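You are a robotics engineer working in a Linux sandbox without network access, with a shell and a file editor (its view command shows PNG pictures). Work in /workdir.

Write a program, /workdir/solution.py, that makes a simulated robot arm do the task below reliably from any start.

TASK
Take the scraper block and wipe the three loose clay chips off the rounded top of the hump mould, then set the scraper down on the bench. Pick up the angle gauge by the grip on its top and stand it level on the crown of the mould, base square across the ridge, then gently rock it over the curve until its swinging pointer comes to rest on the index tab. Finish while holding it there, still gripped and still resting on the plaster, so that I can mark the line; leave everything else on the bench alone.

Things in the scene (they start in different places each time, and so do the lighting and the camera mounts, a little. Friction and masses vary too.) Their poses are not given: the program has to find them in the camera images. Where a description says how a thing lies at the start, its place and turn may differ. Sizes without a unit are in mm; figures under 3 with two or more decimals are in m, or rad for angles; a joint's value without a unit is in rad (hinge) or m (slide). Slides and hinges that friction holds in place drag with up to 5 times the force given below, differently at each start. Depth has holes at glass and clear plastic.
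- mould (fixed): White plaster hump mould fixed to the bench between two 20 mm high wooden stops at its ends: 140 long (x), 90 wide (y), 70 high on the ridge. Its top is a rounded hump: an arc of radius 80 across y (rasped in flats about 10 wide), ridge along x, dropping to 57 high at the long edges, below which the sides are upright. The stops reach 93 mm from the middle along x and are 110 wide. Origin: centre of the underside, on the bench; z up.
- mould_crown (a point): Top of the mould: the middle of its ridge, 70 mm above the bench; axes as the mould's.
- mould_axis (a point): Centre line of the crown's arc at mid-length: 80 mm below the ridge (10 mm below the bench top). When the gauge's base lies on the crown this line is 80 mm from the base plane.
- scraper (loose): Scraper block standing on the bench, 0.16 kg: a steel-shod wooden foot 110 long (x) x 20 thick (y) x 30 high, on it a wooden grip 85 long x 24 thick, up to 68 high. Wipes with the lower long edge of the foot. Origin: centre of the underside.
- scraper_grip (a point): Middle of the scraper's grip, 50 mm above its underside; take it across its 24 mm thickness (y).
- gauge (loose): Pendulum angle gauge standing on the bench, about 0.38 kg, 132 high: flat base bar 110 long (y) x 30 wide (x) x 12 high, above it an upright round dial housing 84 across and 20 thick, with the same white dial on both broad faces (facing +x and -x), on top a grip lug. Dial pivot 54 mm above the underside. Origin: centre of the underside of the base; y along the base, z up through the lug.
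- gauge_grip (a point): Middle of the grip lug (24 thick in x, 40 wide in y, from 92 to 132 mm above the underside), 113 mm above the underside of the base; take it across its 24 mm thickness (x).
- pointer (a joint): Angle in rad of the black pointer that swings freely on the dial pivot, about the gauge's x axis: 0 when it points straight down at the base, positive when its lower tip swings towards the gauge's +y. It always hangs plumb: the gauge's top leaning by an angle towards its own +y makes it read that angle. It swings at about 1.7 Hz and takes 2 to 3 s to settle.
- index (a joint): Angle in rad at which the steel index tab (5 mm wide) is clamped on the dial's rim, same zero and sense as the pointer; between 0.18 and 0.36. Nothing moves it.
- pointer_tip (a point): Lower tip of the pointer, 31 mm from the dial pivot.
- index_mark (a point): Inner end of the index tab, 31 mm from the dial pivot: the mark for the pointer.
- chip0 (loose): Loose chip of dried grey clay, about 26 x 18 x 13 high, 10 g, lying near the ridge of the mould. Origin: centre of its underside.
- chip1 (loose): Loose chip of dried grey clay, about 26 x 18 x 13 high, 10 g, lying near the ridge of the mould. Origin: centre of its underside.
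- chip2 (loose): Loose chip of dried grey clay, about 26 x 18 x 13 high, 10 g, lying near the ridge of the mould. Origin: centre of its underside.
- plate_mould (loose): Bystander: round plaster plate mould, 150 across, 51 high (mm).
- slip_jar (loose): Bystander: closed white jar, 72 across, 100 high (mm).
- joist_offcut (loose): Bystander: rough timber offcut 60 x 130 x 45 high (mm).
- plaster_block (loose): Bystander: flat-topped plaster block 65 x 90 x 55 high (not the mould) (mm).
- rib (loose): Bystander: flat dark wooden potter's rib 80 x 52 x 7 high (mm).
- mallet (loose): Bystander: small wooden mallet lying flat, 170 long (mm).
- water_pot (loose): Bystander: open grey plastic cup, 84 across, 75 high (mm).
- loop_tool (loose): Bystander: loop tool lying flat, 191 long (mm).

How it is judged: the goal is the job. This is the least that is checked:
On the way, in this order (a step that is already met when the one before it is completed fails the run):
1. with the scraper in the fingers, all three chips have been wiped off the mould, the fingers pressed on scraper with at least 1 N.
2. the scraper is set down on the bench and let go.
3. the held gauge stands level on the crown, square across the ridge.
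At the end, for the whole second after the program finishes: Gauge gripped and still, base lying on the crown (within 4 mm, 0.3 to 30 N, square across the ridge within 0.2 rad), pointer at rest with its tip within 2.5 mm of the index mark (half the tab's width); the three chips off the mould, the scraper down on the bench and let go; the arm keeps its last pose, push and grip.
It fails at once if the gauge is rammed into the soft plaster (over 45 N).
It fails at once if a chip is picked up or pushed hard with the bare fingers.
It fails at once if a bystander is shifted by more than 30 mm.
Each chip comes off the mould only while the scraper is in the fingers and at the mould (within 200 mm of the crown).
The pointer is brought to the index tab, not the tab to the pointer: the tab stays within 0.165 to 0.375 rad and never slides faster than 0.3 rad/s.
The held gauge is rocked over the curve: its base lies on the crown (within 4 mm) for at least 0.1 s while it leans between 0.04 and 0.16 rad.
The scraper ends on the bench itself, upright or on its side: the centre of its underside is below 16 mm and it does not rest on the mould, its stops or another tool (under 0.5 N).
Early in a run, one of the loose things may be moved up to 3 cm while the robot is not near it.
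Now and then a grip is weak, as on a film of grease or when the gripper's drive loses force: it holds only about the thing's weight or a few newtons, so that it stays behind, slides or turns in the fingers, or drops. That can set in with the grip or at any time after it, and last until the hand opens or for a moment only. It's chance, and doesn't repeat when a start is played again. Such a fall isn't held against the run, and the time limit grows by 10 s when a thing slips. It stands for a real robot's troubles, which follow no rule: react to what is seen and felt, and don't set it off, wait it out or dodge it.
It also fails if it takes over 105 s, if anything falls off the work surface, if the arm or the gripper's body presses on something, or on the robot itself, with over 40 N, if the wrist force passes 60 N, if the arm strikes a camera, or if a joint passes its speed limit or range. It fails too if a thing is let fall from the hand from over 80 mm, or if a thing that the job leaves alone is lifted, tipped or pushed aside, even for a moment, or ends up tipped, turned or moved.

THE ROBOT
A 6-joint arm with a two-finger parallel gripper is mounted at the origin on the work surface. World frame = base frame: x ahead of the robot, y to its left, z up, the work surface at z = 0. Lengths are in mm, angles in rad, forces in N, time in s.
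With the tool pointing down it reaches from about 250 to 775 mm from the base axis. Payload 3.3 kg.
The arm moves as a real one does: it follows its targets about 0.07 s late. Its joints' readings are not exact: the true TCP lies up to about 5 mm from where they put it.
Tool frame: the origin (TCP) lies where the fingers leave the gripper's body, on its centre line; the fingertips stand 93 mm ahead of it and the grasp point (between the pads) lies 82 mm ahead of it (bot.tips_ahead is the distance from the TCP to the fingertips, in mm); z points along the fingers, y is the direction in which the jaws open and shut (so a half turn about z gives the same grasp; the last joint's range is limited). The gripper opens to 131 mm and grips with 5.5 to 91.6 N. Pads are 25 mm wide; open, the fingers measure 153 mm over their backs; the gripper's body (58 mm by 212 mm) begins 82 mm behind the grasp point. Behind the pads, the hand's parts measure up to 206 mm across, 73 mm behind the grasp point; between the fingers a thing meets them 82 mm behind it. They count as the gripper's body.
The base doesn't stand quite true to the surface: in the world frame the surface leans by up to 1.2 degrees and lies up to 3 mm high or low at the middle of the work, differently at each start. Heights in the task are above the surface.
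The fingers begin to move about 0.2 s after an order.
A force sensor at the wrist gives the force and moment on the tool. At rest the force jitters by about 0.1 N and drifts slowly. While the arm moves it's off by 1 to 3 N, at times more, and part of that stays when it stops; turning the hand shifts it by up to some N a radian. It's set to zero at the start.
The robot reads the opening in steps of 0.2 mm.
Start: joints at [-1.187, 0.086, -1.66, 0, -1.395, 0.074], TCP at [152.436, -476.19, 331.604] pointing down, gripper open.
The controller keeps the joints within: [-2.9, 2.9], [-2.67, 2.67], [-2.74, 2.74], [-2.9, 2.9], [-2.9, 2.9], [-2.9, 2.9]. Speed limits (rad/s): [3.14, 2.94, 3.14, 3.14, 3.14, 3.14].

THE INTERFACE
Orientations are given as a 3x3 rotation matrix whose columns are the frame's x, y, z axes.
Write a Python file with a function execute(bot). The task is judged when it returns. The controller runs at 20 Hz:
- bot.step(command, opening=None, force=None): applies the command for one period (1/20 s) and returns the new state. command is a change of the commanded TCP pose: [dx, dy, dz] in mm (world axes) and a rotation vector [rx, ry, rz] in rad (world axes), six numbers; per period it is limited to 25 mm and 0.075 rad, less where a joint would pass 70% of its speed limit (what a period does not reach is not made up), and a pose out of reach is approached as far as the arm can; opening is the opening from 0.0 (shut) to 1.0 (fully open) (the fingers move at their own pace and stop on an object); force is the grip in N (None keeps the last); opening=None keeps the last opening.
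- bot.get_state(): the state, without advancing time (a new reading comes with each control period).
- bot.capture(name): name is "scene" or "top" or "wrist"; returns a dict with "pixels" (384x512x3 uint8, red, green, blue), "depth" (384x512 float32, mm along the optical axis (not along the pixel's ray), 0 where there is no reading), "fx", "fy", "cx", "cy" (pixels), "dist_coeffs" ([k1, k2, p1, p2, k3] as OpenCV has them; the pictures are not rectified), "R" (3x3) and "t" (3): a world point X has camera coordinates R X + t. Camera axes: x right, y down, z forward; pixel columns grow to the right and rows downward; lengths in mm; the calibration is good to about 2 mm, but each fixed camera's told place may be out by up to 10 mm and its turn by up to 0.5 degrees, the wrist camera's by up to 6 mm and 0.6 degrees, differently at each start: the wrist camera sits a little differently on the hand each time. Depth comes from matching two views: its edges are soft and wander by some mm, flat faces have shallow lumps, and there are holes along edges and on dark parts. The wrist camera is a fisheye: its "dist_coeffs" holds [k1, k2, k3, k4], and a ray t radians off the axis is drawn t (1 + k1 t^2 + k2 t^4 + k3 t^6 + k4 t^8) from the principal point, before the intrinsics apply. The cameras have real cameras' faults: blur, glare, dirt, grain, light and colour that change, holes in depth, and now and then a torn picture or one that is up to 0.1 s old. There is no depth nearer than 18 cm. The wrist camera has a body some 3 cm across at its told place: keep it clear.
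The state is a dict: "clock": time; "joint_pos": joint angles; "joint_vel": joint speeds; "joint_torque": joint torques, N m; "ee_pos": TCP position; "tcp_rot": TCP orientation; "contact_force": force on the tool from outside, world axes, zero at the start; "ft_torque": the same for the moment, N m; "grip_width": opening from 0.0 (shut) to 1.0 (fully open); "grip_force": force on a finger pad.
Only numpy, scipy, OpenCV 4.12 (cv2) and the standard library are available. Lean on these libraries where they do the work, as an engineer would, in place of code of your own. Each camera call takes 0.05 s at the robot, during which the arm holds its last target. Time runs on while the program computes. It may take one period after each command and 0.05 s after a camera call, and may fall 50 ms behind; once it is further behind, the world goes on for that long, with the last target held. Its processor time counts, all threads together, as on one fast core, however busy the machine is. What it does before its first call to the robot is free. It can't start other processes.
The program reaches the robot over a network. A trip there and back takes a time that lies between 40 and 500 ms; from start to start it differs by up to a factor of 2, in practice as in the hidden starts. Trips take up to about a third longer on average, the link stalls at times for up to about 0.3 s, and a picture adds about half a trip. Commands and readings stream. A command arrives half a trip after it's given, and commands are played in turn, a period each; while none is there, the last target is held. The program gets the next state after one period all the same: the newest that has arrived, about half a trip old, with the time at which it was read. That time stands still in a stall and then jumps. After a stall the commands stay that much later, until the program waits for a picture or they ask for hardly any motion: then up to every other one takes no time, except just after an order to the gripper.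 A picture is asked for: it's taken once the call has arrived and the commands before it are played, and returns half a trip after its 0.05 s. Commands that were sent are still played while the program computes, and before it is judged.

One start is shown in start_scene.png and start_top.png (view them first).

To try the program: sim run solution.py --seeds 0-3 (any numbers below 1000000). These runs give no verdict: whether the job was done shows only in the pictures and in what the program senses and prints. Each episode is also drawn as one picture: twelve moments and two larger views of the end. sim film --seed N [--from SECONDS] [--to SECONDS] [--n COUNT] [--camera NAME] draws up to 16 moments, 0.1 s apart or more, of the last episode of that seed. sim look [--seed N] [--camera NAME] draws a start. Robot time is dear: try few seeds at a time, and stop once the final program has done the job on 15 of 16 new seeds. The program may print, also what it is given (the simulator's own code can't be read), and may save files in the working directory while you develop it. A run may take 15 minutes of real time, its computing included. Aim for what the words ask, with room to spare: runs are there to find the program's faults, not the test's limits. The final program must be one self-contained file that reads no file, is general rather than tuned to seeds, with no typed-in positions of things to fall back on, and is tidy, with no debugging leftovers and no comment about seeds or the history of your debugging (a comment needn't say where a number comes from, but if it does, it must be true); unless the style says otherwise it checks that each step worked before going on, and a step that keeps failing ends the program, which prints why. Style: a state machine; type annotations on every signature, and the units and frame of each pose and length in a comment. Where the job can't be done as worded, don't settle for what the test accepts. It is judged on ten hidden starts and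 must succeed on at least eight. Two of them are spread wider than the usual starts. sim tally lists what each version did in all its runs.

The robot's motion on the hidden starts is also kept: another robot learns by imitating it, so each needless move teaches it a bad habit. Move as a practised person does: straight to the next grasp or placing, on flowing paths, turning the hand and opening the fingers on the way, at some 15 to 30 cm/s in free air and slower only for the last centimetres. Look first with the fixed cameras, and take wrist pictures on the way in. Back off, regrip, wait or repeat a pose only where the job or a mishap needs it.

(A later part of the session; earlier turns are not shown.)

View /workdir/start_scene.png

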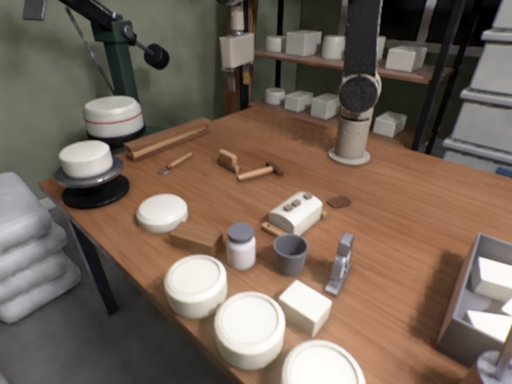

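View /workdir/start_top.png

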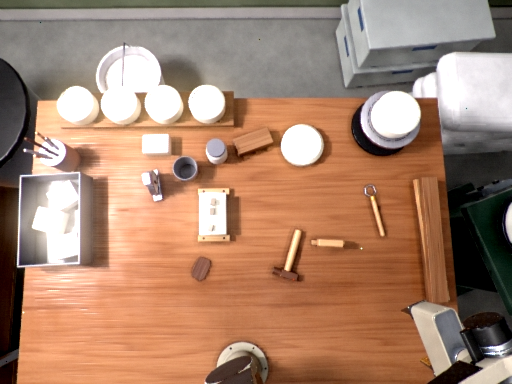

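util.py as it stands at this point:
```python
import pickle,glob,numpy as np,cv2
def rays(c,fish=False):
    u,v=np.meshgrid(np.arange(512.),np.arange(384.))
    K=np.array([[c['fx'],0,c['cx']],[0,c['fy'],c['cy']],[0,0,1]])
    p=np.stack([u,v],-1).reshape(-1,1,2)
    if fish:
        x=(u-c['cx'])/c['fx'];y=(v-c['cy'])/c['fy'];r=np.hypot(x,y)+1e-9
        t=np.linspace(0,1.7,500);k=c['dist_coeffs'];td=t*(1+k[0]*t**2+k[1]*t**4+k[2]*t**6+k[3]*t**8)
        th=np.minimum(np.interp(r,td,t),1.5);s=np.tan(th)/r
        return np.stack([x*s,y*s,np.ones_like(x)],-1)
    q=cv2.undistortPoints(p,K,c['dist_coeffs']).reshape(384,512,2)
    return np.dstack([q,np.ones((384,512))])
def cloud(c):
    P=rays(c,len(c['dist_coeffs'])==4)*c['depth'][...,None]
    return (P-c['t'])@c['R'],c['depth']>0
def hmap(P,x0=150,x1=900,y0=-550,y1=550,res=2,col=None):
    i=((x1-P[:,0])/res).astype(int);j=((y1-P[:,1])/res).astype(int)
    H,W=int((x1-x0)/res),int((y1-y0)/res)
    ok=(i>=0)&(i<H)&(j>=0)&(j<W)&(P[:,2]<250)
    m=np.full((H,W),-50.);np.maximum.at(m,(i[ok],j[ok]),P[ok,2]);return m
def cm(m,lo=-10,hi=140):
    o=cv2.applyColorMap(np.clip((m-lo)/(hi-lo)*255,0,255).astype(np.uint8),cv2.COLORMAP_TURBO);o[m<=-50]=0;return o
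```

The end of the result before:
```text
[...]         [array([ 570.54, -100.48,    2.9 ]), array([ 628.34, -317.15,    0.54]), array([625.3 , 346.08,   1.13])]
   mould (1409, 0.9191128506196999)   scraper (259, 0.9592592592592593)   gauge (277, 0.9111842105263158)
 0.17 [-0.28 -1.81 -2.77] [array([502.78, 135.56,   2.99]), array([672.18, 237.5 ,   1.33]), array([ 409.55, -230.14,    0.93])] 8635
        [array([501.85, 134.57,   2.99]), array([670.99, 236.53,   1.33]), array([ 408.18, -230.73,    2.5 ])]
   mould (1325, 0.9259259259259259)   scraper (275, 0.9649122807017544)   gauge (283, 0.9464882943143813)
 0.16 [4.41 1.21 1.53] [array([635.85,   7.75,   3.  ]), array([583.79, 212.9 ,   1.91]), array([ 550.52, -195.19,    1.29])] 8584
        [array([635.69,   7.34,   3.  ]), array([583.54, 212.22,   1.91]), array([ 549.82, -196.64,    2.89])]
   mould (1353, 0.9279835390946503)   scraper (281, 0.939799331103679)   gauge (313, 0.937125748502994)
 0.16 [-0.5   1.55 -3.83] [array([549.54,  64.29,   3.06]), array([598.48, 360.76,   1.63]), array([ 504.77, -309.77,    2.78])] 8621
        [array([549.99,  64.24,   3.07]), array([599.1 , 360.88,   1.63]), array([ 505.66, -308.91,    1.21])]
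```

```bash
cd /workdir; sim run dev.py --seeds 0-3
```

```text
seed 0: ran (30.48 s, 0.54 s of it while the program computed)
  peaks (forces smoothed over 0.04 s; joint_speed as a share of its limit): {'wrist_N': 25.04, 'joint_speed': 0.43}
  printed:
    Done: the gauge is held on the crown, leaning 0.275 rad.
    survey@0.0 fetch_scraper@0.6 wipe@7.0 park_scraper@12.7 fetch_gauge@16.0 seat_gauge@20.6 rock_gauge@25.9 end 29.1
    chips 521 [-34. -22.  74.] [61. 21. 84.] mould z-floor 0.0
    held scraper t=9.4 d=[ 0.2 -0.3 -0.9] pitch=0.000 agree=(309, 0.98) lean=-0.003
    chips 0  mould z-floor 0.0
    held scraper t=12.7 d=[-0.2  0.6 -0.3] pitch=0.000 agree=(325, 0.99) lean=-0.002
    index -0.275 ev 9.4 other 1.7 agree (3799, 0.98) eye [  40. -163.  279.]
    held gauge t=23.4 d=[ 0.6  0.6 -0.5] pitch=-0.004 agree=(927, 0.99) lean=0.002
    held gauge t=29.1 d=[ 0.4  0.3 -0.1] pitch=-0.002 agree=(862, 0.99) lean=-0.278
    force [ 0.49  0.14 -0.49] offset [-3.07  1.37 -2.11] data/run_2659628_7542.pkl
seed 1: ran (30.97 s, 0.64 s of it while the program computed)
  peaks (forces smoothed over 0.04 s; joint_speed as a share of its limit): {'wrist_N': 12.33, 'joint_speed': 0.46}
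  printed:
    WIPE: the hand ran into something
    Done: the gauge is held on the crown, leaning 0.310 rad.
    survey@0.0 fetch_scraper@0.6 wipe@5.1 wipe@9.9 park_scraper@14.3 fetch_gauge@17.9 seat_gauge@22.1 rock_gauge@26.4 end 29.6
    chips 683 [-52. -20.  74.] [54. 14. 84.] mould z-floor -0.1
    held scraper t=8.4 d=[ 1.6  0.9 -1. ] pitch=0.000 agree=(298, 1.0) lean=-0.002
    chips 611 [-51. -23.  69.] [54. 36. 84.] mould z-floor -0.1
    held scraper t=10.9 d=[ 2.4  1.  -1.6] pitch=-0.000 agree=(295, 0.99) lean=-0.003
    chips 0  mould z-floor -0.2
    held scraper t=14.3 d=[ 1.4  0.9 -1. ] pitch=0.000 agree=(285, 1.0) lean=-0.001
    index 0.310 ev 8.3 other 0.8 agree (2904, 0.97) eye [ 42. 216. 296.]
    held gauge t=24.4 d=[-0.2 -0.6 -0.7] pitch=-0.005 agree=(921, 0.99) lean=0.003
    held gauge t=29.6 d=[-0.4 -0.7 -0.6] pitch=-0.001 agree=(963, 0.98) lean=0.305
    force [-0.58  0.91  3.26] offset [-2.22 -4.3  -1.76] data/run_2659703_7544.pkl
seed 2: ran (28.74 s, 0.54 s of it while the program computed)
  peaks (forces smoothed over 0.04 s; joint_speed as a share of its limit): {'wrist_N': 25.81, 'joint_speed': 0.56}
  printed:
    Done: the gauge is held on the crown, leaning 0.360 rad.
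    survey@0.0 fetch_scraper@0.7 wipe@5.6 park_scraper@10.9 fetch_gauge@14.3 seat_gauge@18.9 rock_gauge@24.1 end 27.4
    chips 489 [-18. -10.  75.] [55. 12. 85.] mould z-floor -0.1
    held scraper t=7.4 d=[ 1.3  0.3 -0.7] pitch=0.000 agree=(307, 0.99) lean=-0.001
    chips 2 [-21.  23.  65.] [31. 41. 72.] mould z-floor -0.1
    held scraper t=10.9 d=[ 1.8  0.8 -1.4] pitch=0.000 agree=(308, 0.98) lean=0.000
    index 0.365 ev 10.3 other -1.0 agree (3533, 0.98) eye [  55. -160.  288.]
    held gauge t=22.0 d=[-0.2 -0.  -1.1] pitch=-0.006 agree=(936, 0.98) lean=0.005
    held gauge t=27.4 d=[-0.2 -0.1 -0.4] pitch=-0.004 agree=(972, 0.98) lean=0.357
    force [-1.81 -2.03  8.4 ] offset [-4.27  0.75 -0.53] data/run_2659431_7546.pkl
seed 3: ran (30.52 s, 0.67 s of it while the program computed)
  peaks (forces smoothed over 0.04 s; joint_speed as a share of its limit): {'wrist_N': 16.96, 'joint_speed': 0.47}
  printed:
    FETCH_GAUGE: the gauge is not standing where it was
    FETCH_GAUGE: the gauge is not standing where it was
    Done: the gauge is held on the crown, leaning 0.280 rad.
    survey@0.0 fetch_scraper@0.6 wipe@7.2 park_scraper@13.1 fetch_gauge@16.1 fetch_gauge@17.9 fetch_gauge@18.3 seat_gauge@20.8 rock_gauge@26.0 end 29.2
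    chips 515 [-42. -17.  68.] [58. 36. 84.] mould z-floor 0.2
    held scraper t=9.7 d=[ 2.   0.1 -1.1] pitch=0.000 agree=(303, 0.99) lean=-0.001
    chips 0  mould z-floor 0.1
    held scraper t=13.1 d=[ 2.5  0.2 -1.6] pitch=0.000 agree=(300, 1.0) lean=-0.001
    index 0.280 ev 10.6 other 2.4 agree (3759, 0.97) eye [ 37. 194. 266.]
    held gauge t=23.9 d=[ 1.  -0.4 -0.4] pitch=-0.002 agree=(924, 0.98) lean=0.001
    held gauge t=29.2 d=[ 1.  -0.8 -0.4] pitch=-0.000 agree=(915, 0.98) lean=0.275
    force [ 1.29  1.28 10.15] offset [ 0.11 -0.2  -2.47] data/run_2659613_7545.pkl
seed 0 drawn, picture: /workdir/pics/film_15_0.png
seed 1 drawn, picture: /workdir/pics/film_15_1.png
seed 2 drawn, picture: /workdir/pics/film_15_2.png
seed 3 drawn, picture: /workdir/pics/film_15_3.png
4 run
```

```bash
cd /workdir; cat > lg.py <<'E'
import sys,pickle,numpy as np,solution as S
np.set_printoptions(precision=2,suppress=True,linewidth=200,floatmode='fixed')
d=pickle.load(open(sys.argv[1],'rb'));a,b=map(float,sys.argv[2:4]);k=int(sys.argv[4]) if len(sys.argv)>4 else 1
p=d['pics'][0][3]['ee_pos'].copy()
for i,(tag,c,o,s) in enumerate(d['log']):
    p=p+c[:3]
    if a<=s['clock']<=b and i%k==0: print(tag[:6],f"{s['clock']:.2f}",s['ee_pos']+82*s['tcp_rot'][:,2],'lead',p-s['ee_pos'],'F',s['contact_force'],'T',s['ft_torque'],f"{s['grip_width']*131:.1f} {s['grip_force']:.0f}")
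E
python3 lg.py data/run_2659628_7542.pkl 23.3 30; python3 lg.py data/run_2659703_7544.pkl 8.5 10
```

View /workdir/pics/film_15_0.png

```text
seat_g 23.50 [537.11  76.90 218.01] lead [-0.02 -0.19 -2.30] F [-1.72 -1.97 -3.59] T [-0.10  0.06  0.03] 23.6 80
seat_g 23.55 [537.06  76.89 217.75] lead [-0.05 -0.29 -4.40] F [-1.45 -2.23 -3.41] T [-0.10  0.06  0.03] 23.6 80
seat_g 23.60 [537.04  76.87 217.56] lead [-0.14 -0.48 -8.43] F [-1.37 -2.47 -3.57] T [-0.11  0.04  0.03] 23.6 80
seat_g 23.66 [537.11  76.91 217.19] lead [ -0.32  -0.76 -13.43] F [-1.94 -2.73 -3.15] T [-0.11  0.07  0.03] 23.6 80
seat_g 23.70 [537.34  76.95 216.34] lead [ -0.60  -1.03 -17.94] F [-2.24 -2.49 -2.36] T [-0.10  0.06  0.03] 23.6 80
seat_g 23.75 [537.62  76.97 214.06] lead [ -0.88  -1.24 -19.88] F [-1.81 -2.08 -2.17] T [-0.10  0.04  0.03] 23.6 80
seat_g 23.81 [537.71  77.00 209.20] lead [ -0.95  -1.36 -17.38] F [-0.40 -2.07 -2.55] T [-0.09  0.01  0.02] 23.6 80
seat_g 23.85 [537.40  76.92 204.47] lead [ -0.69  -1.34 -13.73] F [-0.75 -1.90 -2.75] T [-0.10  0.01  0.03] 23.6 80
seat_g 23.90 [536.64  76.70 198.48] lead [-0.06 -1.15 -7.74] F [-1.21 -1.85 -4.44] T [-0.06  0.05  0.03] 23.6 80
seat_g 23.95 [535.76  76.27 193.41] lead [ 0.63 -0.76 -2.67] F [-1.01 -2.65 -5.27] T [-0.11  0.09  0.03] 23.6 80
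seat_g 24.00 [535.18  75.84 190.28] lead [ 1.07 -0.35  0.46] F [-2.14 -2.97 -5.09] T [-0.15  0.10  0.03] 23.6 80
seat_g 24.05 [535.17  75.76 189.23] lead [ 1.06 -0.22  1.26] F [-1.58 -2.37 -5.13] T [-0.12  0.07  0.03] 23.6 80
seat_g 24.10 [535.35  75.73 189.23] lead [ 0.92 -0.13  1.00] F [-1.03 -2.49 -4.12] T [-0.12  0.01  0.03] 23.6 80
seat_g 24.15 [535.35  75.63 189.22] lead [ 0.91 -0.01  0.77] F [-1.22 -2.50 -3.77] T [-0.11  0.04  0.03] 23.6 80
seat_g 24.21 [535.36  75.52 189.19] lead [0.90 0.12 0.55] F [-1.16 -2.60 -3.77] T [-0.12  0.04  0.02] 23.6 80
seat_g 24.25 [535.44  75.50 189.20] lead [0.84 0.16 0.29] F [-1.00 -2.51 -3.61] T [-0.12  0.04  0.03] 23.6 80
seat_g 24.31 [535.74  75.51 189.18] lead [0.61 0.18 0.06] F [-1.14 -2.84 -3.72] T [-0.12  0.03  0.04] 23.6 80
seat_g 24.35 [535.90  75.49 189.17] lead [ 0.49  0.22 -0.19] F [-1.09 -2.79 -3.48] T [-0.12  0.02  0.03] 23.6 80
seat_g 24.41 [536.08  75.52 189.17] lead [ 0.34  0.21 -0.44] F [-1.34 -2.77 -3.39] T [-0.13  0.04  0.03] 23.6 80
seat_g 24.45 [536.21  75.53 189.18] lead [ 0.25  0.21 -0.69] F [-1.52 -2.95 -3.44] T [-0.13  0.06  0.03] 23.6 80
seat_g 24.50 [536.40  75.56 189.18] lead [ 0.10  0.20 -0.94] F [-1.62 -2.81 -3.54] T [-0.12  0.06  0.03] 23.6 80
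seat_g 24.55 [536.57  75.58 189.17] lead [-0.03  0.20 -1.18] F [-1.47 -2.46 -3.48] T [-0.11  0.06  0.03] 23.6 80
seat_g 24.60 [536.74  75.63 189.17] lead [-0.15  0.17 -1.44] F [-1.51 -2.29 -3.28] T [-0.11  0.06  0.03] 23.6 80
seat_g 24.66 [536.93  75.68 189.17] lead [-0.30  0.13 -1.68] F [-1.68 -2.12 -3.30] T [-0.10  0.06  0.03] 23.6 80
seat_g 24.70 [537.05  75.71 189.16] lead [-0.39  0.11 -1.92] F [-1.92 -2.24 -3.44] T [-0.10  0.07  0.03] 23.6 80
seat_g 24.75 [537.22  75.74 189.15] lead [-0.51  0.09 -1.99] F [-2.11 -2.32 -3.49] T [-0.10  0.08  0.03] 23.6 80
seat_g 24.80 [537.40  75.78 189.17] lead [-0.65  0.06 -2.01] F [-1.99 -2.00 -3.34] T [-0.10  0.07  0.02] 23.6 80
seat_g 24.85 [537.56  75.82 189.18] lead [-0.77  0.03 -2.01] F [-1.80 -2.34 -3.56] T [-0.11  0.07  0.03] 23.6 80
seat_g 24.90 [537.70  75.86 189.15] lead [-0.87 -0.00 -1.99] F [-1.78 -2.25 -3.27] T [-0.10  0.05  0.03] 23.6 80
seat_g 24.95 [537.59  75.83 189.00] lead [-0.78  0.02 -1.84] F [-1.74 -2.29 -3.55] T [-0.11  0.06  0.03] 23.6 80
seat_g 25.00 [537.37  75.79 188.77] lead [-0.60  0.06 -1.76] F [-1.83 -2.53 -3.61] T [-0.11  0.05  0.04] 23.6 80
seat_g 25.05 [537.26  75.78 188.66] lead [-0.51  0.06 -1.88] F [-1.08 -2.62 -0.13] T [-0.11 -0.09  0.03] 23.6 80
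seat_g 25.10 [537.26  75.77 188.66] lead [-0.50  0.08 -1.99] F [-1.12 -2.67 -0.20] T [-0.10 -0.09  0.02] 23.6 80
seat_g 25.15 [537.26  75.76 188.68] lead [-0.51  0.09 -2.01] F [-1.03 -2.58 -0.25] T [-0.10 -0.09  0.03] 23.6 80
seat_g 25.20 [537.31  75.77 188.64] lead [-0.54  0.08 -1.97] F [-1.65 -2.64  2.80] T [-0.09  0.13  0.03] 23.6 80
seat_g 25.25 [537.33  75.78 188.61] lead [-0.54  0.07 -1.95] F [-1.81 -2.87  5.64] T [-0.09  0.22  0.03] 23.6 80
seat_g 25.31 [537.35  75.76 188.61] lead [-0.56  0.09 -1.95] F [-1.94 -2.74  6.48] T [-0.08  0.25  0.04] 23.6 80
seat_g 25.35 [537.36  75.76 188.61] lead [-0.57  0.09 -1.93] F [-2.08 -2.75  6.33] T [-0.09  0.26  0.03] 23.6 80
seat_g 25.40 [537.35  75.76 188.62] lead [-0.56  0.09 -1.92] F [-1.99 -2.80  6.33] T [-0.09  0.26  0.04] 23.6 80
seat_g 25.45 [537.34  75.77 188.60] lead [-0.55  0.08 -1.89] F [-1.98 -2.71  6.37] T [-0.08  0.25  0.03] 23.6 80
seat_g 25.50 [537.35  75.76 188.61] lead [-0.56  0.09 -1.88] F [-2.02 -2.63  6.31] T [-0.08  0.26  0.04] 23.6 80
seat_g 25.55 [537.37  75.77 188.62] lead [-0.57  0.08 -1.87] F [-2.04 -2.83  6.37] T [-0.09  0.26  0.04] 23.6 80
seat_g 25.60 [537.35  75.77 188.63] lead [-0.56  0.08 -1.86] F [-2.02 -2.79  6.36] T [-0.08  0.26  0.03] 23.6 80
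seat_g 25.65 [537.36  75.75 188.62] lead [-0.57  0.10 -1.83] F [-1.96 -2.74  6.36] T [-0.09  0.26  0.04] 23.6 80
seat_g 25.71 [537.34  75.77 188.61] lead [-0.56  0.08 -1.80] F [-2.10 -2.75  6.28] T [-0.09  0.26  0.04] 23.6 80
seat_g 25.75 [537.35  75.76 188.61] lead [-0.56  0.09 -1.78] F [-2.00 -2.77  6.40] T [-0.08  0.25  0.04] 23.6 80
seat_g 25.80 [537.34  75.78 188.61] lead [-0.55  0.07 -1.76] F [-2.10 -2.75  6.33] T [-0.09  0.25  0.04] 23.6 80
seat_g 25.85 [537.34  75.77 188.60] lead [-0.55  0.08 -1.74] F [-2.02 -2.74  6.36] T [-0.09  0.26  0.03] 23.6 80
seat_g 25.90 [537.33  75.76 188.60] lead [-0.55  0.09 -1.72] F [-2.02 -2.65  6.41] T [-0.09  0.26  0.04] 23.6 80
rock_g 25.95 [537.36  75.77 188.62] lead [-0.60  0.00 -1.72] F [-2.00 -2.67  6.38] T [-0.09  0.26  0.04] 23.6 80
rock_g 26.00 [537.35  75.76 188.61] lead [-0.66 -0.22 -1.69] F [-1.96 -2.70  6.37] T [-0.09  0.27  0.03] 23.6 80
rock_g 26.06 [537.36  75.76 188.62] lead [-0.78 -0.62 -1.69] F [-2.04 -2.77  6.50] T [-0.09  0.27  0.03] 23.6 80
rock_g 26.10 [537.37  75.77 188.63] lead [-0.96 -1.16 -1.70] F [-2.01 -2.78  6.58] T [-0.09  0.26  0.04] 23.6 80
rock_g 26.15 [537.37  75.69 188.62] lead [-1.16 -1.76 -1.69] F [-2.06 -2.47  6.58] T [0.06 0.30 0.03] 23.6 80
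rock_g 26.20 [537.41  75.58 188.57] lead [-1.46 -2.39 -1.63] F [-2.59 -2.64 12.53] T [0.06 0.44 0.04] 23.6 80
rock_g 26.25 [537.51  75.34 188.49] lead [-1.84 -2.99 -1.51] F [-3.39 -2.38 19.80] T [0.18 0.80 0.05] 23.6 80
rock_g 26.30 [537.60  75.04 188.46] lead [-2.26 -3.60 -1.35] F [-4.27 -1.96 24.10] T [0.27 1.18 0.04] 23.6 80
rock_g 26.36 [537.56  74.62 188.45] lead [-2.54 -4.07 -1.18] F [-4.77 -2.62 24.86] T [0.20 1.29 0.05] 23.6 80
rock_g 26.41 [537.41  74.15 188.45] lead [-2.71 -4.59 -1.02] F [-4.86 -2.51 24.57] T [0.21 1.30 0.06] 23.6 80
rock_g 26.45 [537.23  73.66 188.42] lead [-2.88 -5.24 -0.85] F [-4.55 -2.59 23.55] T [0.18 1.22 0.05] 23.6 80
rock_g 26.50 [536.99  72.99 188.43] lead [-2.98 -5.67 -0.72] F [-4.55 -2.26 22.44] T [0.17 1.11 0.05] 23.6 80
rock_g 26.55 [536.74  72.27 188.43] lead [-3.09 -6.10 -0.61] F [-3.95 -2.25 20.27] T [0.15 0.98 0.05] 23.6 80
rock_g 26.61 [536.41  71.33 188.41] lead [-3.10 -6.24 -0.50] F [-3.79 -2.44 19.03] T [0.12 0.84 0.06] 23.6 80
rock_g 26.65 [536.19  70.57 188.39] lead [-3.28 -6.80 -0.43] F [-3.42 -2.25 17.67] T [0.13 0.75 0.06] 23.6 80
rock_g 26.70 [535.87  69.63 188.36] lead [-3.35 -7.08 -0.36] F [-3.32 -2.18 16.24] T [0.12 0.65 0.06] 23.6 80
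rock_g 26.75 [535.53  68.65 188.32] lead [-3.40 -7.33 -0.30] F [-2.61 -3.23 15.07] T [0.10 0.53 0.05] 23.6 80
rock_g 26.80 [535.19  67.59 188.26] lead [-3.44 -7.51 -0.24] F [-2.69 -2.84 14.35] T [0.09 0.45 0.06] 23.6 80
rock_g 26.85 [534.85  66.52 188.22] lead [-3.48 -7.68 -0.21] F [-3.25 -2.87 12.82] T [0.09 0.37 0.06] 23.6 80
rock_g 26.90 [534.48  65.41 188.13] lead [-3.49 -7.79 -0.15] F [-2.36 -2.65 11.76] T [0.07 0.28 0.05] 23.6 80
rock_g 26.92 [534.35  65.03 188.12] lead [-3.90 -9.16 -0.26] F [-1.99 -2.37 11.38] T [0.08 0.25 0.05] 23.6 80
rock_g 26.92 [534.35  65.03 188.12] lead [ -4.51 -11.17  -0.42] F [-1.99 -2.37 11.38] T [0.08 0.25 0.05] 23.6 80
rock_g 26.92 [534.35  65.03 188.12] lead [ -5.11 -13.15  -0.59] F [-1.99 -2.37 11.38] T [0.08 0.25 0.05] 23.6 80
rock_g 26.92 [534.35  65.03 188.12] lead [ -5.70 -15.10  -0.77] F [-1.99 -2.37 11.38] T [0.08 0.25 0.05] 23.6 80
rock_g 27.15 [532.71  60.30 187.77] lead [-3.75 -9.25 -0.17] F [-1.05 -2.95  7.24] T [0.01 0.01 0.01] 23.6 80
rock_g 27.20 [532.69  60.22 187.77] lead [ -4.28 -10.99  -0.40] F [-1.16 -2.25  8.24] T [0.08 0.05 0.03] 23.6 80
rock_g 27.25 [532.69  60.18 187.78] lead [ -4.81 -12.67  -0.62] F [-1.11 -1.67  8.36] T [0.11 0.13 0.02] 23.6 80
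rock_g 27.30 [532.61  59.77 187.69] lead [ -5.13 -13.45  -0.68] F [-1.68 -3.32 10.30] T [-0.25  0.42  0.07] 23.6 80
rock_g 27.36 [532.23  58.56 187.65] lead [ -4.97 -12.90  -0.66] F [-2.26 -4.21  9.56] T [-0.49  0.34  0.06] 23.6 80
rock_g 27.40 [531.87  57.49 187.57] lead [ -4.84 -12.61  -0.64] F [-1.63 -3.65  9.00] T [-0.37  0.22  0.03] 23.6 80
rock_g 27.46 [531.39  56.03 187.49] lead [ -4.47 -11.56  -0.55] F [-1.71 -3.34  7.76] T [-0.30  0.11  0.03] 23.6 80
rock_g 27.50 [531.04  55.06 187.38] lead [ -4.30 -11.17  -0.49] F [-1.23 -2.72  7.31] T [-0.26  0.05  0.01] 23.6 80
rock_g 27.56 [530.64  53.77 187.28] lead [ -3.97 -10.10  -0.36] F [-1.35 -3.07  6.41] T [-0.24  0.03  0.02] 23.6 80
rock_g 27.61 [530.30  52.71 187.17] lead [-3.72 -9.30 -0.24] F [-1.17 -2.89  6.25] T [-0.25  0.01  0.02] 23.6 80
rock_g 27.65 [530.04  51.86 187.08] lead [-3.55 -8.71 -0.15] F [-1.47 -3.22  5.63] T [-0.26  0.01  0.02] 23.6 80
rock_g 27.71 [529.64  50.72 186.94] lead [-3.15 -7.51  0.07] F [-1.32 -3.14  5.06] T [-0.32  0.00  0.00] 23.6 80
rock_g 27.75 [529.37  49.93 186.84] lead [-2.89 -6.77  0.20] F [-1.35 -3.49  4.85] T [-0.36  0.01  0.00] 23.6 80
rock_g 27.80 [529.05  49.07 186.71] lead [-2.53 -5.73  0.41] F [-1.28 -3.21  4.37] T [-0.41  0.03  0.01] 23.6 80
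rock_g 27.85 [528.71  48.28 186.59] lead [-2.12 -4.65  0.62] F [-1.60 -3.32  2.61] T [-0.52  0.00  0.00] 23.6 80
rock_g 27.90 [528.28  47.59 186.50] lead [-1.59 -3.57  0.81] F [-0.84 -3.41  0.17] T [-0.65  0.03  0.00] 23.6 80
rock_g 27.96 [527.64  46.92 186.38] lead [-0.84 -2.41  1.02] F [-1.49 -3.22 -2.03] T [-0.73  0.15  0.03] 23.6 80
rock_g 28.00 [527.21  46.57 186.36] lead [-0.33 -1.74  1.07] F [-1.71 -2.64 -3.28] T [-0.71  0.22  0.04] 23.6 80
rock_g 28.05 [526.85  46.28 186.41] lead [ 0.12 -1.11  1.05] F [-1.73 -2.28 -3.70] T [-0.68  0.24  0.04] 23.6 80
rock_g 28.10 [526.71  46.04 186.59] lead [ 0.35 -0.59  0.87] F [-1.36 -2.35 -3.88] T [-0.69  0.23  0.04] 23.6 80
rock_g 28.16 [526.86  45.75 186.98] lead [ 0.35 -0.09  0.46] F [-1.37 -2.23 -4.12] T [-0.69  0.22  0.04] 23.6 80
rock_g 28.20 [526.96  45.61 187.25] lead [0.33 0.15 0.15] F [-1.75 -2.33 -4.26] T [-0.71  0.22  0.03] 23.6 80
rock_g 28.25 [527.10  45.54 187.53] lead [ 0.27  0.28 -0.19] F [-1.67 -2.42 -4.24] T [-0.70  0.21  0.04] 23.6 80
rock_g 28.31 [527.23  45.54 187.65] lead [ 0.18  0.31 -0.38] F [-1.66 -2.25 -4.00] T [-0.70  0.22  0.04] 23.6 80
rock_g 28.36 [527.33  45.52 187.66] lead [ 0.11  0.34 -0.47] F [-1.49 -2.22 -3.92] T [-0.70  0.22  0.04] 23.6 80
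rock_g 28.40 [527.42  45.51 187.66] lead [ 0.05  0.38 -0.54] F [-1.44 -2.25 -3.88] T [-0.70  0.22  0.03] 23.6 80
rock_g 28.45 [527.50  45.50 187.69] lead [ 0.00  0.40 -0.65] F [-1.51 -2.19 -4.04] T [-0.69  0.22  0.04] 23.6 80
rock_g 28.50 [527.52  45.50 187.68] lead [-0.00  0.42 -0.72] F [-1.46 -2.37 -4.02] T [-0.69  0.22  0.03] 23.6 80
rock_g 28.55 [527.61  45.48 187.69] lead [-0.06  0.46 -0.80] F [-1.36 -2.33 -4.12] T [-0.70  0.22  0.03] 23.6 80
rock_g 28.60 [527.66  45.47 187.68] lead [-0.10  0.49 -0.87] F [-1.23 -2.24 -4.15] T [-0.69  0.22  0.04] 23.6 80
rock_g 28.65 [527.67  45.46 187.63] lead [-0.10  0.53 -0.90] F [-1.01 -2.27 -3.91] T [-0.69  0.20  0.03] 23.6 80
rock_g 28.70 [527.59  45.50 187.51] lead [-0.02  0.51 -0.85] F [-1.21 -2.21 -3.92] T [-0.70  0.22  0.04] 23.6 80
rock_g 28.75 [527.54  45.58 187.42] lead [ 0.03  0.45 -0.75] F [-1.46 -2.06 -4.04] T [-0.69  0.22  0.04] 23.6 80
rock_g 28.80 [527.52  45.60 187.36] lead [ 0.04  0.43 -0.69] F [-1.25 -2.00 -3.95] T [-0.68  0.22  0.03] 23.6 80
rock_g 28.85 [527.54  45.60 187.33] lead [ 0.03  0.44 -0.66] F [-1.30 -1.97 -4.04] T [-0.68  0.22  0.03] 23.6 80
wipe 8.54 [617.86 102.60 157.54] lead [ 1.17 -3.58 -7.26] F [ 0.13  1.77 -1.49] T [ 0.00 -0.03  0.03] 23.6 80
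wipe 8.59 [617.82 102.62 157.37] lead [  2.05  -6.51 -12.21] F [ 0.15  1.79 -1.24] T [ 0.00 -0.03  0.03] 23.6 80
wipe 8.64 [617.71 102.58 156.81] lead [  3.20 -10.22 -18.26] F [-0.09  1.72 -0.99] T [-0.00 -0.03  0.02] 23.6 80
wipe 8.69 [618.31 102.27 155.45] lead [  3.83 -13.92 -24.46] F [-0.65  2.27 -0.60] T [0.08 0.05 0.03] 23.6 80
wipe 8.74 [620.08 100.84 152.27] lead [  3.17 -15.39 -27.80] F [ 0.69  2.39 -0.47] T [ 0.11 -0.05  0.03] 23.6 80
wipe 8.79 [621.53  97.85 146.73] lead [  2.32 -14.06 -27.49] F [ 0.92  2.38 -0.49] T [ 0.09 -0.05  0.03] 23.6 80
wipe 8.84 [622.42  93.67 139.25] lead [  1.43 -10.27 -24.05] F [ 1.01  1.00 -0.41] T [ 0.03 -0.05  0.03] 23.6 80
wipe 8.89 [622.82  89.18 130.74] lead [  0.99  -6.50 -18.07] F [-0.03  0.66 -2.59] T [-0.05 -0.06  0.03] 23.6 80
wipe 8.94 [622.73  85.50 122.86] lead [  1.21  -4.29 -10.79] F [-0.16  0.92 -3.61] T [-0.09 -0.06  0.03] 23.6 80
wipe 8.99 [622.50  83.32 116.64] lead [ 1.97 -4.67 -3.36] F [ 0.38  0.51 -3.10] T [-0.10 -0.04  0.03] 23.6 80
wipe 9.04 [622.37  82.41 112.52] lead [ 3.06 -7.47  2.63] F [ 0.61  1.19 -3.41] T [-0.03 -0.03  0.03] 23.6 80
wipe 9.09 [622.49  81.72 110.59] lead [  4.04 -10.73   6.27] F [ 0.30  1.72 -3.09] T [ 0.04 -0.03  0.02] 23.6 80
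wipe 9.14 [622.80  80.38 110.46] lead [  4.87 -13.41   7.87] F [ 0.49  2.39 -0.61] T [ 0.08 -0.07  0.02] 23.6 80
wipe 9.19 [623.30  78.22 110.74] lead [  5.54 -15.29   8.84] F [-3.32 10.46 10.12] T [ 2.13  1.07 -0.14] 23.6 80
wipe 9.24 [624.55  76.00 112.15] lead [  5.51 -17.04   8.44] F [-1.47  9.08  6.46] T [ 1.61  0.75 -0.15] 23.6 80
wipe 9.29 [625.92  72.67 113.97] lead [  5.35 -17.84   7.38] F [0.55 8.92 1.48] T [ 1.02  0.23 -0.08] 23.6 80
wipe 9.34 [627.48  68.40 115.85] lead [  5.05 -17.81   6.01] F [-0.67  4.30  5.31] T [ 0.78  0.44 -0.12] 23.6 80
wipe 9.39 [628.69  64.32 117.53] lead [  4.99 -17.80   4.61] F [-5.68 19.59 -1.62] T [ 2.36  0.79 -0.12] 23.6 80
wipe 9.44 [630.12  59.43 119.07] lead [ 2.53 -8.86  2.79] F [-0.36  2.77 -0.40] T [ 0.17  0.12 -0.01] 23.6 80
wipe 9.49 [631.50  54.34 120.63] lead [0.09 0.39 0.72] F [ 0.36  0.55 -2.30] T [-0.21 -0.05  0.05] 23.6 80
wipe 9.54 [632.74  49.50 121.85] lead [-2.28  9.43 -1.27] F [ 0.22  1.47 -1.12] T [-0.07 -0.03  0.04] 23.6 80
wipe 9.59 [633.64  46.93 122.41] lead [-4.29 16.11 -2.84] F [ 1.58 -1.24 -0.85] T [-0.35 -0.16  0.04] 23.6 80
wipe 9.64 [633.58  48.01 122.45] lead [-5.36 19.06 -4.12] F [-0.11 -0.11 -1.64] T [-0.17  0.01  0.03] 23.6 80
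wipe 9.69 [632.92  51.65 122.11] lead [-5.87 19.43 -5.26] F [ 1.82  1.28 -0.56] T [-0.05 -0.11  0.03] 23.6 80
wipe 9.74 [631.07  56.34 120.84] lead [-5.36 18.64 -5.70] F [ 1.06  1.20 -0.59] T [-0.01 -0.07  0.03] 23.6 80
wipe 9.79 [629.00  61.29 118.85] lead [-4.54 17.36 -5.57] F [-0.03  0.79 -0.63] T [ 0.00 -0.00  0.02] 23.6 80
wipe 9.84 [627.50  66.08 116.88] lead [-3.78 15.06 -4.80] F [ 0.47 -3.02  3.49] T [-0.59  0.04  0.05] 23.6 80
wipe 9.89 [626.26  70.76 115.21] lead [-2.88 11.81 -2.53] F [ 0.64  1.36 -0.66] T [-0.00 -0.06  0.03] 23.6 80
wipe 9.94 [625.05  75.10 113.54] lead [-1.61  7.46  0.24] F [ 0.29  1.67 -1.85] T [ 0.04 -0.04  0.02] 23.6 80
wipe 9.99 [624.00  78.85 112.08] lead [-0.49  3.70  4.12] F [ 0.19  2.32 -2.63] T [ 0.07 -0.02  0.02] 23.6 80
```

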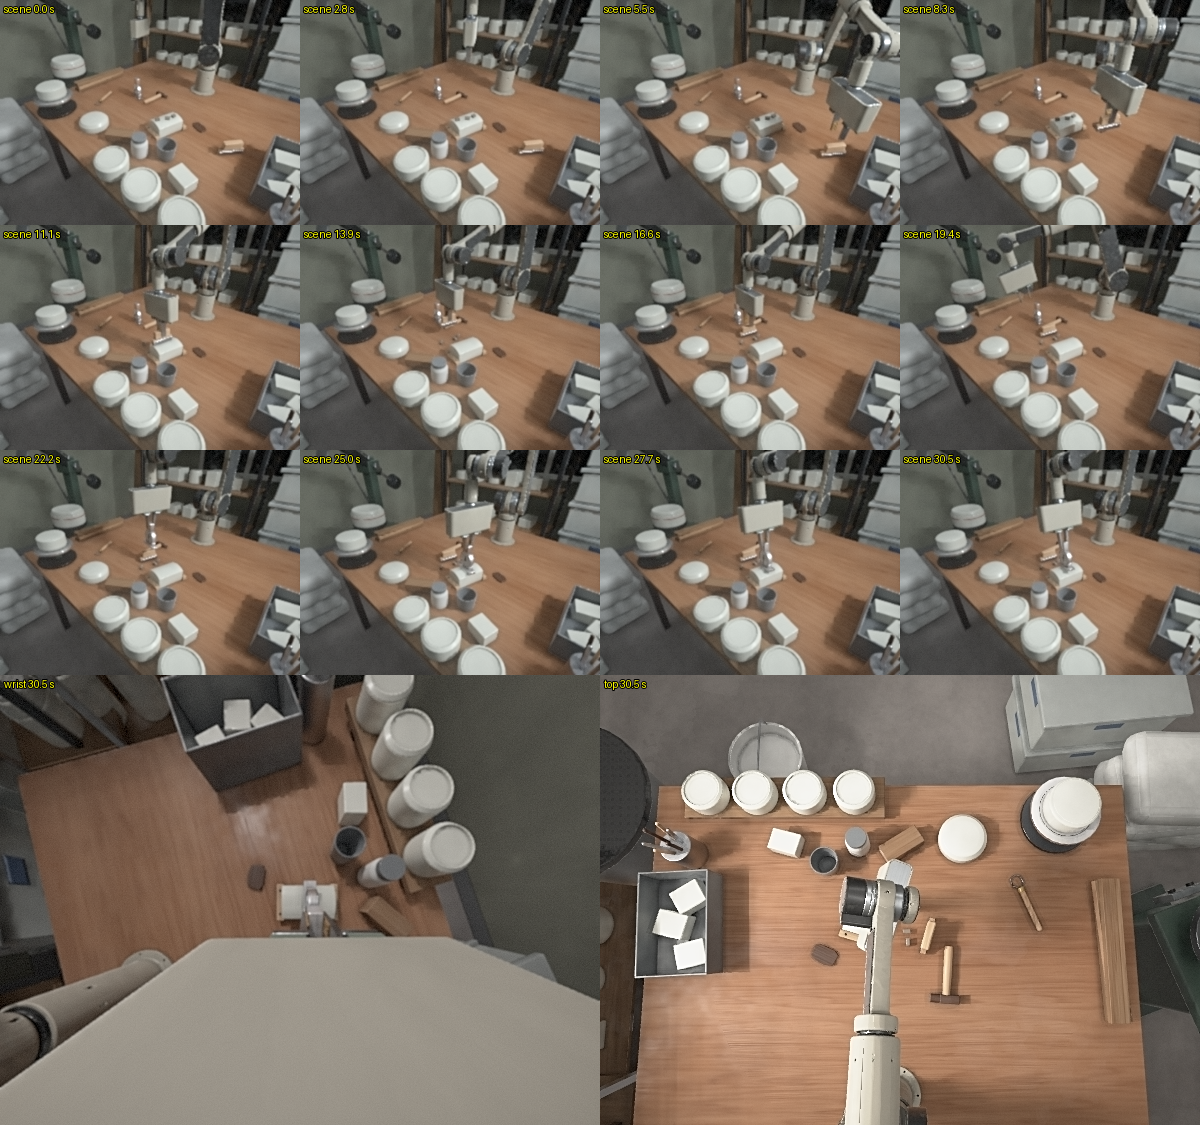

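```bash
cd /workdir; cat > rp.py <<'E'
import sys,pickle,numpy as np,cv2,solution as S
from util import cm
np.set_printoptions(precision=2,suppress=True,linewidth=200)
def load(f):
    d=pickle.load(open(f,'rb'));L=S.Lens(d['pics'][1][2]);out=[]
    for tag,n,c,st,place,held in d['pics'][2:]:
        if n!='wrist': continue
        tcp=S.frame(st['ee_pos']);tcp[:3,:3]=st['tcp_rot'];hand=np.linalg.inv(d['bench'])@tcp@S.frame((0,0,82))
        sh=hand[:3,:3]@d['offset'];v=S.levelled(S.into(d['bench'],L.points(c))-sh,S.into(d['bench'],-c['t']@c['R'])-sh,hand[:3,3])
        out.append((tag,c,st,hand,v,place,held))
    return d,out
def top(v,T,half=150,hi=140):
    Q=S.into(T,v.points);Q=Q[(abs(Q[:,:2])<half).all(1)&(Q[:,2]<200)];m=np.full((half,half),-50.)
    ij=((half-Q[:,:2])/2).astype(int).clip(0,half-1);np.maximum.at(m,(ij[:,0],ij[:,1]),Q[:,2]);return cv2.resize(cm(m,-10,hi),(384,384),interpolation=0)
if __name__=='__main__':
    rows=[]
    for f in sys.argv[1:]:
        d,o=load(f)
        ims=[]
        for tag,c,st,hand,v,place,held in o:
            T=S.frame((*hand[:2,3],v.floor),(0,0,S.heading(hand)));im=np.vstack([cv2.resize(c['pixels'][...,::-1],(384,288)),top(v,T,170)]);cv2.putText(im,f"{tag} {st['clock']:.1f}",(5,15),0,.6,(0,0,255),2);ims.append(im)
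        while len(ims)%6: ims.append(ims[0]*0)
        rows+=[np.hstack(ims[k:k+6]) for k in range(0,len(ims),6)]
    cv2.imwrite('m.png',np.vstack(rows))
E
python3 rp.py data/run_2659613_7545.pkl data/run_2659431_7546.pkl; python3 - <<'E'
from rp import *
d,o=load('/workdir/data/run_2659613_7545.pkl');F=S.Finder(S.GAUGE,S.frame(),np.pi)
for tag,c,st,hand,v,place,held in o:
    if tag=='fetch_gauge':
        s,p=F.find(v,place['gauge'][:2,3],60,2.5);print(s,p[:3,3],S.heading(p),place['gauge'][:3,3],S.heading(place['gauge']))
E
```

View /workdir/m.png

```text
0.0 [ 567.5  -417.5    -2.28] 0.0 [ 550.96 -366.83    0.  ] 0.4459447542578699
0.0 [ 567.5  -417.5    -2.27] 0.0 [ 550.96 -366.83    0.  ] 0.4459447542578699
0.9748443983402489 [ 549.62 -363.09   -2.23] 0.48088627407503065 [ 550.96 -366.83    0.  ] 0.4459447542578699
```

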